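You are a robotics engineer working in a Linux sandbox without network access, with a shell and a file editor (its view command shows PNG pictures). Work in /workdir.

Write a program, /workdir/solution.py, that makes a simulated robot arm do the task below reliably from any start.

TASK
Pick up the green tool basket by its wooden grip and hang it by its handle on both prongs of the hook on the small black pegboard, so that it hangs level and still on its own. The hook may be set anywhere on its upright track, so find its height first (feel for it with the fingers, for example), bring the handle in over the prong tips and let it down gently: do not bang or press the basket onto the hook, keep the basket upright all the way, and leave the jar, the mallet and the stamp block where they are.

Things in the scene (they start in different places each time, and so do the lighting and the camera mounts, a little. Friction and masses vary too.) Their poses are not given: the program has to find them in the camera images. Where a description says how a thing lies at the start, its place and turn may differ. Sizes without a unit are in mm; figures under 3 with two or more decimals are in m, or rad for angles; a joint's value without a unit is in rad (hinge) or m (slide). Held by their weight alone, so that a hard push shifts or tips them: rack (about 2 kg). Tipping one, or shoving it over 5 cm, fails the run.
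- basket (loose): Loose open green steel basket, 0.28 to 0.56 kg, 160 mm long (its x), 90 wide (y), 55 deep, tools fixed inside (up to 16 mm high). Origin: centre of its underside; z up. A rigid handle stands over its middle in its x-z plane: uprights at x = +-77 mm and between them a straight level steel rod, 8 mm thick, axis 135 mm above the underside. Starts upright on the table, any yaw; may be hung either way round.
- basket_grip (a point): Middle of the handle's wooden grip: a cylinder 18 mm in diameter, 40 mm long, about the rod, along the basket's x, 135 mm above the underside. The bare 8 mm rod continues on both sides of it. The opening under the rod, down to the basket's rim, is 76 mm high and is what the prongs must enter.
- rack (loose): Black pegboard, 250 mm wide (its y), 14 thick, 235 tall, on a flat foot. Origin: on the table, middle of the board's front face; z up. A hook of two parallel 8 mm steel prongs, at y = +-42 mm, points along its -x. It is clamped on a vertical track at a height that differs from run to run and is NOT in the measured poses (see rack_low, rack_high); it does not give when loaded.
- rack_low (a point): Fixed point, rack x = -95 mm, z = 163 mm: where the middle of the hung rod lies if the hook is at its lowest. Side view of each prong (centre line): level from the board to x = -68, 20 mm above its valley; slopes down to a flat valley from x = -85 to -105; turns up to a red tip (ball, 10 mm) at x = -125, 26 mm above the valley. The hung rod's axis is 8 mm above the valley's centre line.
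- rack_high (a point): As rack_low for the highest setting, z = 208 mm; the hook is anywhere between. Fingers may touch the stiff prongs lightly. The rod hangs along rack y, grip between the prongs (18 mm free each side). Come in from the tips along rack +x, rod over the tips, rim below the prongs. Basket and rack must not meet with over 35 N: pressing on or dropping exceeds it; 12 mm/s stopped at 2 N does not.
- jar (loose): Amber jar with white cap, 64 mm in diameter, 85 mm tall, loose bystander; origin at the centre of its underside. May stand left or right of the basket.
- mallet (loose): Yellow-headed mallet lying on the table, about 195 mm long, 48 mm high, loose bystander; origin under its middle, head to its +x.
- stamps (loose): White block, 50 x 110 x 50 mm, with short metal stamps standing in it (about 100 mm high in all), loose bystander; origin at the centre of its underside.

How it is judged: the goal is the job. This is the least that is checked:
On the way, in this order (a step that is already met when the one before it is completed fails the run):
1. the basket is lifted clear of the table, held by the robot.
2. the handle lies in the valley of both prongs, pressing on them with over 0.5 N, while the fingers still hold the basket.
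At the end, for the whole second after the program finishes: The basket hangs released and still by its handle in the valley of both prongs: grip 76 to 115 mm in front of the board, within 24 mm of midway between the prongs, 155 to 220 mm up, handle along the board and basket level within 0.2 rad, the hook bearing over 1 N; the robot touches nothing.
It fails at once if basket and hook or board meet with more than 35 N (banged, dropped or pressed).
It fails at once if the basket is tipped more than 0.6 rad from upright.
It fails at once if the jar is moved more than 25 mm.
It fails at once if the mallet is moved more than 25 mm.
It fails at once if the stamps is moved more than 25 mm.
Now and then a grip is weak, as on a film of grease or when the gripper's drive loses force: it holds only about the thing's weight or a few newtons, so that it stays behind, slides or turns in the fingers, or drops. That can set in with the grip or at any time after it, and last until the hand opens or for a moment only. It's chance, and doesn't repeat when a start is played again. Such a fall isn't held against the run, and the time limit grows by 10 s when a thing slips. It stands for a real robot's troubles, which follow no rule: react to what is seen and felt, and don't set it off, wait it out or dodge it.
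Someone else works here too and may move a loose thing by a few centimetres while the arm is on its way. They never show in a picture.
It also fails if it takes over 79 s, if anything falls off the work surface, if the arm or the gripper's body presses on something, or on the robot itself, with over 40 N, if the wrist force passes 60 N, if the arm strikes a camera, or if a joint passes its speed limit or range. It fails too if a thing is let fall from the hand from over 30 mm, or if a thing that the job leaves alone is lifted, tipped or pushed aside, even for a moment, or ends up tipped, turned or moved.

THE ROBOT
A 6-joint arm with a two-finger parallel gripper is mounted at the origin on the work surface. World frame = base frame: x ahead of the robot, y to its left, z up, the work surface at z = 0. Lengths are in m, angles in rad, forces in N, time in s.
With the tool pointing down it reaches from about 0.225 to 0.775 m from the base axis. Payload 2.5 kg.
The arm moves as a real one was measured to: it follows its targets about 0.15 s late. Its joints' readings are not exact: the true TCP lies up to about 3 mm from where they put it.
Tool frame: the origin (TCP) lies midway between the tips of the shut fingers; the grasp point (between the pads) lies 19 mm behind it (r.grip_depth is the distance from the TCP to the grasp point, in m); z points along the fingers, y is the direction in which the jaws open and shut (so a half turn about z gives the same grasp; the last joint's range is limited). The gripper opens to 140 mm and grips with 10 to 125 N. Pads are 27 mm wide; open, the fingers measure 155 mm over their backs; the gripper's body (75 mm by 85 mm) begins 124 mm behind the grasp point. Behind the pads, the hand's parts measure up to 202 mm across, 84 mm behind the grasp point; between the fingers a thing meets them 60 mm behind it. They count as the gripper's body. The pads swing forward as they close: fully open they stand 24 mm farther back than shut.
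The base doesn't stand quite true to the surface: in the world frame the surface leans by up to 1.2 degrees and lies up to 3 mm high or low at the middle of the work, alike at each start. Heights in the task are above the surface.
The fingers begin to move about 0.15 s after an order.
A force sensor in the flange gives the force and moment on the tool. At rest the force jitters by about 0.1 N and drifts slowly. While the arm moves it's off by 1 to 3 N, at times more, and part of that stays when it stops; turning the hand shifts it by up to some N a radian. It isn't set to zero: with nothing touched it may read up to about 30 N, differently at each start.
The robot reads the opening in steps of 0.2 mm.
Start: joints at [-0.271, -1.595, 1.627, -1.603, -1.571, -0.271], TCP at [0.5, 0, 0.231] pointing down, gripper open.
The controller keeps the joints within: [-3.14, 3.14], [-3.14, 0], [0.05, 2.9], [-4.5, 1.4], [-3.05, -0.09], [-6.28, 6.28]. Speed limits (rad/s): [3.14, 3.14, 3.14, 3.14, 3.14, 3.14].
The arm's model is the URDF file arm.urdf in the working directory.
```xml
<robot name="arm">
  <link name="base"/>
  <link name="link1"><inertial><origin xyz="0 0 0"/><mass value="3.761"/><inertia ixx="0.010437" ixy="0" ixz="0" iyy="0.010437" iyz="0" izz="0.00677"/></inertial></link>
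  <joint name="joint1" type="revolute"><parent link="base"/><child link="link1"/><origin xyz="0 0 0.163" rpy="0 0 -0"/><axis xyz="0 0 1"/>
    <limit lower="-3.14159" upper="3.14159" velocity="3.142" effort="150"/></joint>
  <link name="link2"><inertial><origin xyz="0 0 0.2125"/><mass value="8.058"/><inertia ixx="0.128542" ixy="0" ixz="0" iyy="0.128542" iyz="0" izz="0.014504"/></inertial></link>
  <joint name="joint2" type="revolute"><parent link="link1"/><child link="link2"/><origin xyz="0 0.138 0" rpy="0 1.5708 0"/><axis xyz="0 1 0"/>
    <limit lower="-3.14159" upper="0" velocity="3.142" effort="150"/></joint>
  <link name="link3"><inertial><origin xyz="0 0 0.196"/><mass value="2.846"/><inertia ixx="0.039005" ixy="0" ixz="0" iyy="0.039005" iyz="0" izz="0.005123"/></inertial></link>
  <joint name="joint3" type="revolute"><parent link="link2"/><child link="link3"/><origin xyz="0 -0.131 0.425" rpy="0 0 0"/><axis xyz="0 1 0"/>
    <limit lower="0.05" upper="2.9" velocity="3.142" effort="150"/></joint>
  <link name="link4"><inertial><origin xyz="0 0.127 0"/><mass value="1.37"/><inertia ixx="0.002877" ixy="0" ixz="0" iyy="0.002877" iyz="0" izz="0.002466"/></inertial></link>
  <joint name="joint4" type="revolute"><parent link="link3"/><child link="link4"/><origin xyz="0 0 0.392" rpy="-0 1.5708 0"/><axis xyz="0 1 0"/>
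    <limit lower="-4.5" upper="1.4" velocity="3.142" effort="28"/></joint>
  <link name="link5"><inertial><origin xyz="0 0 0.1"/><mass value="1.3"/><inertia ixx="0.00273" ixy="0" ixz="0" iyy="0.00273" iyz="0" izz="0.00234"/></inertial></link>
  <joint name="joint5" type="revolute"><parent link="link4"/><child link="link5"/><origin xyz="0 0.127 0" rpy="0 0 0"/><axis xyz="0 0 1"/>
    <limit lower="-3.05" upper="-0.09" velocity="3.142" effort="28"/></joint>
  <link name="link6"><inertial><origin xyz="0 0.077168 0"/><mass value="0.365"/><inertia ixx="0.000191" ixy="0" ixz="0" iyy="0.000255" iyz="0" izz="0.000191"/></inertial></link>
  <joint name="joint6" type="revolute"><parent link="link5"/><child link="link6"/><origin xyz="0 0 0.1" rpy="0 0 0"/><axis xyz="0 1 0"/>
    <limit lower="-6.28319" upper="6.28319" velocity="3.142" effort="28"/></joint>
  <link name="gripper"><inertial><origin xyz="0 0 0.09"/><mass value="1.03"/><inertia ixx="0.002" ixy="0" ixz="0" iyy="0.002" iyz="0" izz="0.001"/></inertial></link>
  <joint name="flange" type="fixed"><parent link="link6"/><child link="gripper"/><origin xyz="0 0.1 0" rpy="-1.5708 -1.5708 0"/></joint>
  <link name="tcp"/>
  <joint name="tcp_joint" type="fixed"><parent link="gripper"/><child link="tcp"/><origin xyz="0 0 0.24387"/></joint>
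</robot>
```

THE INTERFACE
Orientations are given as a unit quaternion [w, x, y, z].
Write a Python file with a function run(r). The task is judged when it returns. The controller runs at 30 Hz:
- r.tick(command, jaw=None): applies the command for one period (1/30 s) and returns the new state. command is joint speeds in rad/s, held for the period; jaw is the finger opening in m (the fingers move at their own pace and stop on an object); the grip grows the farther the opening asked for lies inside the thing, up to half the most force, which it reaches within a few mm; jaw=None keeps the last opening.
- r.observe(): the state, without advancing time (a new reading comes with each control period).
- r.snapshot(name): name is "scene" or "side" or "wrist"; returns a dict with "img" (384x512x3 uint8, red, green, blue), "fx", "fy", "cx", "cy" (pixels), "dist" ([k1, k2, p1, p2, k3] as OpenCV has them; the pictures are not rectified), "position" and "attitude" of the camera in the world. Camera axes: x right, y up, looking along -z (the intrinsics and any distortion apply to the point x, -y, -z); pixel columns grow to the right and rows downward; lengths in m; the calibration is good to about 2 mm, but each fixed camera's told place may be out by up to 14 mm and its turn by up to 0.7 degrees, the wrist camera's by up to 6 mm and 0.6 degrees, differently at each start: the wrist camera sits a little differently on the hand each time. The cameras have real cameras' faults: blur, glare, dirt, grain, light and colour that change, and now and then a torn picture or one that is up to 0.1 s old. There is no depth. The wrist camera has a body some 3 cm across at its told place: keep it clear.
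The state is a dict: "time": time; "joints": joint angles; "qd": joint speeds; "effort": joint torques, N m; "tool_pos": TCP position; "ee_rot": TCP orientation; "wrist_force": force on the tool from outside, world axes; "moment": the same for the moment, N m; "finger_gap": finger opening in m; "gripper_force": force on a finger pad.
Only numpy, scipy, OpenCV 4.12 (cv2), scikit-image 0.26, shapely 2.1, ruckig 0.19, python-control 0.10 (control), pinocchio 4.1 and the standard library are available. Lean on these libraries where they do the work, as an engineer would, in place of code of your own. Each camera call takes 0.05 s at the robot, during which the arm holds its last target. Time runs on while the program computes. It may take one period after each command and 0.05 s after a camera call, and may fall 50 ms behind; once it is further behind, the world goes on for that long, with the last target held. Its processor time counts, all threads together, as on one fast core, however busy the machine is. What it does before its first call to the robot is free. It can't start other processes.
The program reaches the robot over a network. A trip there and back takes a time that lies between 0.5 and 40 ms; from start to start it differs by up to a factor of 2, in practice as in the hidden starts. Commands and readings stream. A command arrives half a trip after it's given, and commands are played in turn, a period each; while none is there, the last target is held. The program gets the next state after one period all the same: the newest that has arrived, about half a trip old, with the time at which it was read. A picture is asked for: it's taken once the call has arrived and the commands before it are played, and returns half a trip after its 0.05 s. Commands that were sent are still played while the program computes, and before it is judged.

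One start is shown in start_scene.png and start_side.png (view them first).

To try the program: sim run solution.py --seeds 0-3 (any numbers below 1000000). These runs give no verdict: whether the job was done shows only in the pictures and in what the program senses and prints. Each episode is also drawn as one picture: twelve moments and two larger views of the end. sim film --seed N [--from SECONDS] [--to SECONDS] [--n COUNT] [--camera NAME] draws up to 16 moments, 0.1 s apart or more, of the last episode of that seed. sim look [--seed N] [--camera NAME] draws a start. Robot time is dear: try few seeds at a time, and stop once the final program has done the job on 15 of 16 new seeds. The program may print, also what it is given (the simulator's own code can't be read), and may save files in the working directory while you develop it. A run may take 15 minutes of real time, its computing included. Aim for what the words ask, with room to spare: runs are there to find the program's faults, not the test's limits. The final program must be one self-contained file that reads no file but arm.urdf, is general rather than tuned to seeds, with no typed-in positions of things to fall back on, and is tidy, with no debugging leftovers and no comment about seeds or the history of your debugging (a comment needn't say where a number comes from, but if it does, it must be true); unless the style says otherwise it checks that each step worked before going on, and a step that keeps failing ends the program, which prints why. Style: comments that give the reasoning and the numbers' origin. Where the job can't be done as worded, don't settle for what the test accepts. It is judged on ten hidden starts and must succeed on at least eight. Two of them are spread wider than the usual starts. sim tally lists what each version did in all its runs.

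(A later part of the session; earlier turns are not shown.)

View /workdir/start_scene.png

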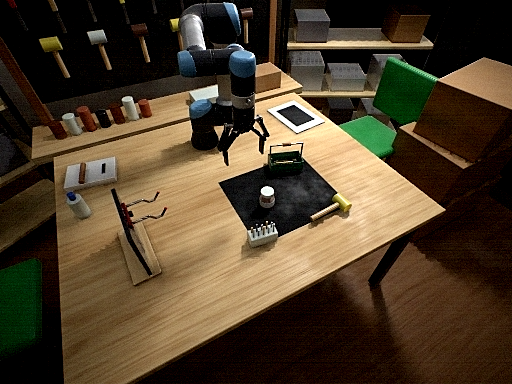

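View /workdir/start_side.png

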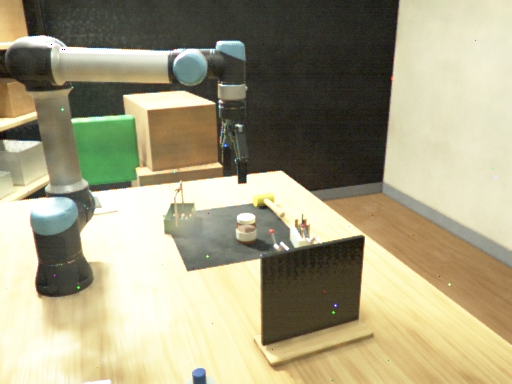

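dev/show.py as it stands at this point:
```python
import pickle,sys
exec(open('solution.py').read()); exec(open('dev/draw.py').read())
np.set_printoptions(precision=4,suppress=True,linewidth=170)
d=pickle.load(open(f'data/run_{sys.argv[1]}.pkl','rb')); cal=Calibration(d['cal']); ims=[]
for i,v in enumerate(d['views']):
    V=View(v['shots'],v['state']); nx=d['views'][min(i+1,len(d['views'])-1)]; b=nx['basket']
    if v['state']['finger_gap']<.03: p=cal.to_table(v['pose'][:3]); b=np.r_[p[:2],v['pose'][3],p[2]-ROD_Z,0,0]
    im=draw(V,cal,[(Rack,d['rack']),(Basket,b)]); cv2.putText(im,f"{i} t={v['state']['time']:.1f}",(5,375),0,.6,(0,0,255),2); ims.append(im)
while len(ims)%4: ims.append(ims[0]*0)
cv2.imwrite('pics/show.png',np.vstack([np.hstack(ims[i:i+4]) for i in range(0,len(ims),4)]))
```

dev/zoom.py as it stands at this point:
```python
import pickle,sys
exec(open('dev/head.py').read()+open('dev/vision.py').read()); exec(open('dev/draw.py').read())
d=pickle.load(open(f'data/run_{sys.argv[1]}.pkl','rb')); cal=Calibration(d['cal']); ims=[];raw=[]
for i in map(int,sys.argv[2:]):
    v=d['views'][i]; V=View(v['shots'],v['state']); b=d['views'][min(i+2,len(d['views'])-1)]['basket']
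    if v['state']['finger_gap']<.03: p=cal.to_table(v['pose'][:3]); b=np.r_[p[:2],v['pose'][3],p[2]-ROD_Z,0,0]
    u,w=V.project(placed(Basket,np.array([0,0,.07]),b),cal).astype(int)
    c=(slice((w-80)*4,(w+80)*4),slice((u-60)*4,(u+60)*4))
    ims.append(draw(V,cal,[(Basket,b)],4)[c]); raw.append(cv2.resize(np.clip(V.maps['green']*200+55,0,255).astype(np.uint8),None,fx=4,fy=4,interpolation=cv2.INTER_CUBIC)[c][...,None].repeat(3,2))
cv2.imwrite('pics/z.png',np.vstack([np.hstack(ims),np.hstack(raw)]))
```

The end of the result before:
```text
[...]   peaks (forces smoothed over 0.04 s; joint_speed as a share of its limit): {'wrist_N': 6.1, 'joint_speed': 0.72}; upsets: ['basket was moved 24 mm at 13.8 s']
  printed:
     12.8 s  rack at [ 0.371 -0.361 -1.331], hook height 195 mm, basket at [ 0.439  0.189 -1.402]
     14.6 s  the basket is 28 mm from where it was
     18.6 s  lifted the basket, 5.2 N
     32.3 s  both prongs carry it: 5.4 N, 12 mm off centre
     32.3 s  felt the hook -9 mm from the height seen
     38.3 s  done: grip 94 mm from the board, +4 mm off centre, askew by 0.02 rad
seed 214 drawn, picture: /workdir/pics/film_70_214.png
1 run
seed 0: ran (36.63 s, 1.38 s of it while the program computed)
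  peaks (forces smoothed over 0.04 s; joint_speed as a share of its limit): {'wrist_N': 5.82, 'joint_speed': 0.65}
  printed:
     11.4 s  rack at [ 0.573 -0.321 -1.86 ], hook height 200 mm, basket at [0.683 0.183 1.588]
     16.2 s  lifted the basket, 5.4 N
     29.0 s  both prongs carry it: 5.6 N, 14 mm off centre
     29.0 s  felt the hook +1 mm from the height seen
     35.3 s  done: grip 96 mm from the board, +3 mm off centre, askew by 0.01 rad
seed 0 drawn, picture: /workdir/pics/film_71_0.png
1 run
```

```bash
cd /workdir; cat > dev/t8.py <<'E'
import pickle,sys
exec(open('solution.py').read()); exec(open('dev/draw.py').read())
np.set_printoptions(precision=1,suppress=True,linewidth=200)
for f in ('run_214','part_314','run_0','run_23'):
    d=pickle.load(open(f'data/{f}.pkl','rb')); W=d['views']; n=sum(v['pose'][2]>.4 for v in W[:7]); RV=[View(v['shots'],v['state']) for v in W[n:n+4]]
    F=[search_rack(v,Calibration()) for v in RV]; print(f)
    for p,sc in F:
        if sc<.6: continue
        R=Sighting(Rack,p,[.02,.02,.1,.02],RV); cal=Calibration(); o=[]
        for k in range(3): cal=fit([R],cal,True); o.append((round(R.pose[3]*1000,1),sum(R.agree)))
        print('  ',round(sc,2),p*1000,o,R.agree,cal.values*1000)
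    if f=='run_214':
        cv2.imwrite('pics/z.png',np.vstack([np.hstack([draw(v,cal,[(Rack,R.pose)],2)[:460] for v in RV[i:i+2]]) for i in (0,2)]))
E
OMP_NUM_THREADS=1 python3 dev/t8.py
```

View /workdir/pics/z.png

```text
run_214
   0.92 [  369.4  -360.2 -1318.6   189.2] [(np.float64(193.3), 46), (np.float64(193.3), 47), (np.float64(193.3), 47)] [16, 10, 11, 10] [  -2.6    2.8   -3.4    1.5    1.3  -11.9   -2.5   21.4   -3.6 1183.4]
   0.95 [  374.7  -361.7 -1346.    186. ] [(np.float64(193.3), 48), (np.float64(193.3), 47), (np.float64(193.3), 46)] [16, 9, 11, 10] [  -2.7    2.8   -3.5    1.4    1.5  -11.7   -2.5   21.3   -3.6 1185. ]
   1.06 [  366.5  -360.6 -1339.1   187.5] [(np.float64(193.3), 47), (np.float64(193.3), 47), (np.float64(193.3), 47)] [16, 10, 11, 10] [  -2.6    2.8   -3.4    1.4    1.3  -11.9   -2.5   21.3   -3.6 1186.8]
   1.02 [  366.2  -362.6 -1353.    178.4] [(np.float64(193.2), 46), (np.float64(193.2), 46), (np.float64(193.2), 47)] [16, 10, 11, 10] [  -2.6    2.8   -3.4    1.4    1.4  -11.8   -2.4   21.3   -3.7 1188.3]
part_314
   1.0 [  613.9  -356.3 -1547.    173.5] [(np.float64(169.8), 52), (np.float64(169.9), 52), (np.float64(169.8), 52)] [18, 4, 13, 17] [  0.4   0.4   2.5  -3.3   3.8 -14.4   3.8  17.8  -6.1 517.1]
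   1.06 [  617.5  -360.2 -1544.5   174.8] [(np.float64(169.9), 52), (np.float64(169.9), 52), (np.float64(169.8), 52)] [18, 4, 13, 17] [  0.4   0.4   2.5  -3.3   3.7 -14.5   3.8  17.8  -6.1 521.4]
run_0
   1.08 [  567.3  -324.6 -1869.    200.3] [(np.float64(200.6), 60), (np.float64(200.7), 60), (np.float64(200.7), 60)] [18, 11, 13, 18] [ -2.7  -2.4   0.1   3.2   6.4  -5.1   2.2  19.7  -5.9 521.7]
   0.9 [  571.6  -324.4 -1846.2   203.4] [(np.float64(200.7), 60), (np.float64(200.6), 60), (np.float64(200.7), 60)] [18, 11, 13, 18] [ -2.7  -2.4   0.1   3.2   6.6  -5.1   2.1  19.7  -5.8 512.4]
   0.93 [  574.3  -316.3 -1862.3   201.2] [(np.float64(200.7), 60), (np.float64(200.7), 60), (np.float64(200.7), 60)] [18, 11, 13, 18] [ -2.7  -2.3   0.1   3.3   6.4  -5.1   2.2  19.7  -5.8 522.4]
   1.07 [  572.8  -319.4 -1871.4   204. ] [(np.float64(200.7), 60), (np.float64(200.7), 60), (np.float64(200.7), 60)] [18, 11, 13, 18] [ -2.7  -2.3   0.1   3.3   6.4  -5.1   2.2  19.7  -5.8 520.5]
run_23
   1.09 [  596.9  -267.  -1816.7   199.8] [(np.float64(192.2), 65), (np.float64(192.3), 65), (np.float64(192.2), 65)] [18, 13, 17, 17] [ -2.2  -1.8   2.8   2.4   3.1 -15.1   4.6  18.9  -6.1 886.5]
   1.04 [  599.9  -268.1 -1812.7   198.7] [(np.float64(192.2), 65), (np.float64(192.3), 65), (np.float64(192.2), 65)] [18, 13, 17, 17] [ -2.2  -1.8   2.8   2.4   3.  -15.    4.6  18.9  -6.1 877.8]
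   1.06 [  600.   -262.4 -1815.3   197.8] [(np.float64(195.4), 61), (np.float64(192.3), 65), (np.float64(192.3), 65)] [18, 13, 17, 17] [ -2.2  -1.8   2.8   2.4   3.1 -15.1   4.6  18.9  -6.1 878.3]
   1.01 [  601.4  -265.9 -1816.6   198.6] [(np.float64(195.4), 61), (np.float64(192.3), 65), (np.float64(192.3), 65)] [18, 13, 17, 17] [ -2.2  -1.8   2.8   2.5   2.9 -15.    4.6  18.9  -6.  871.9]
```

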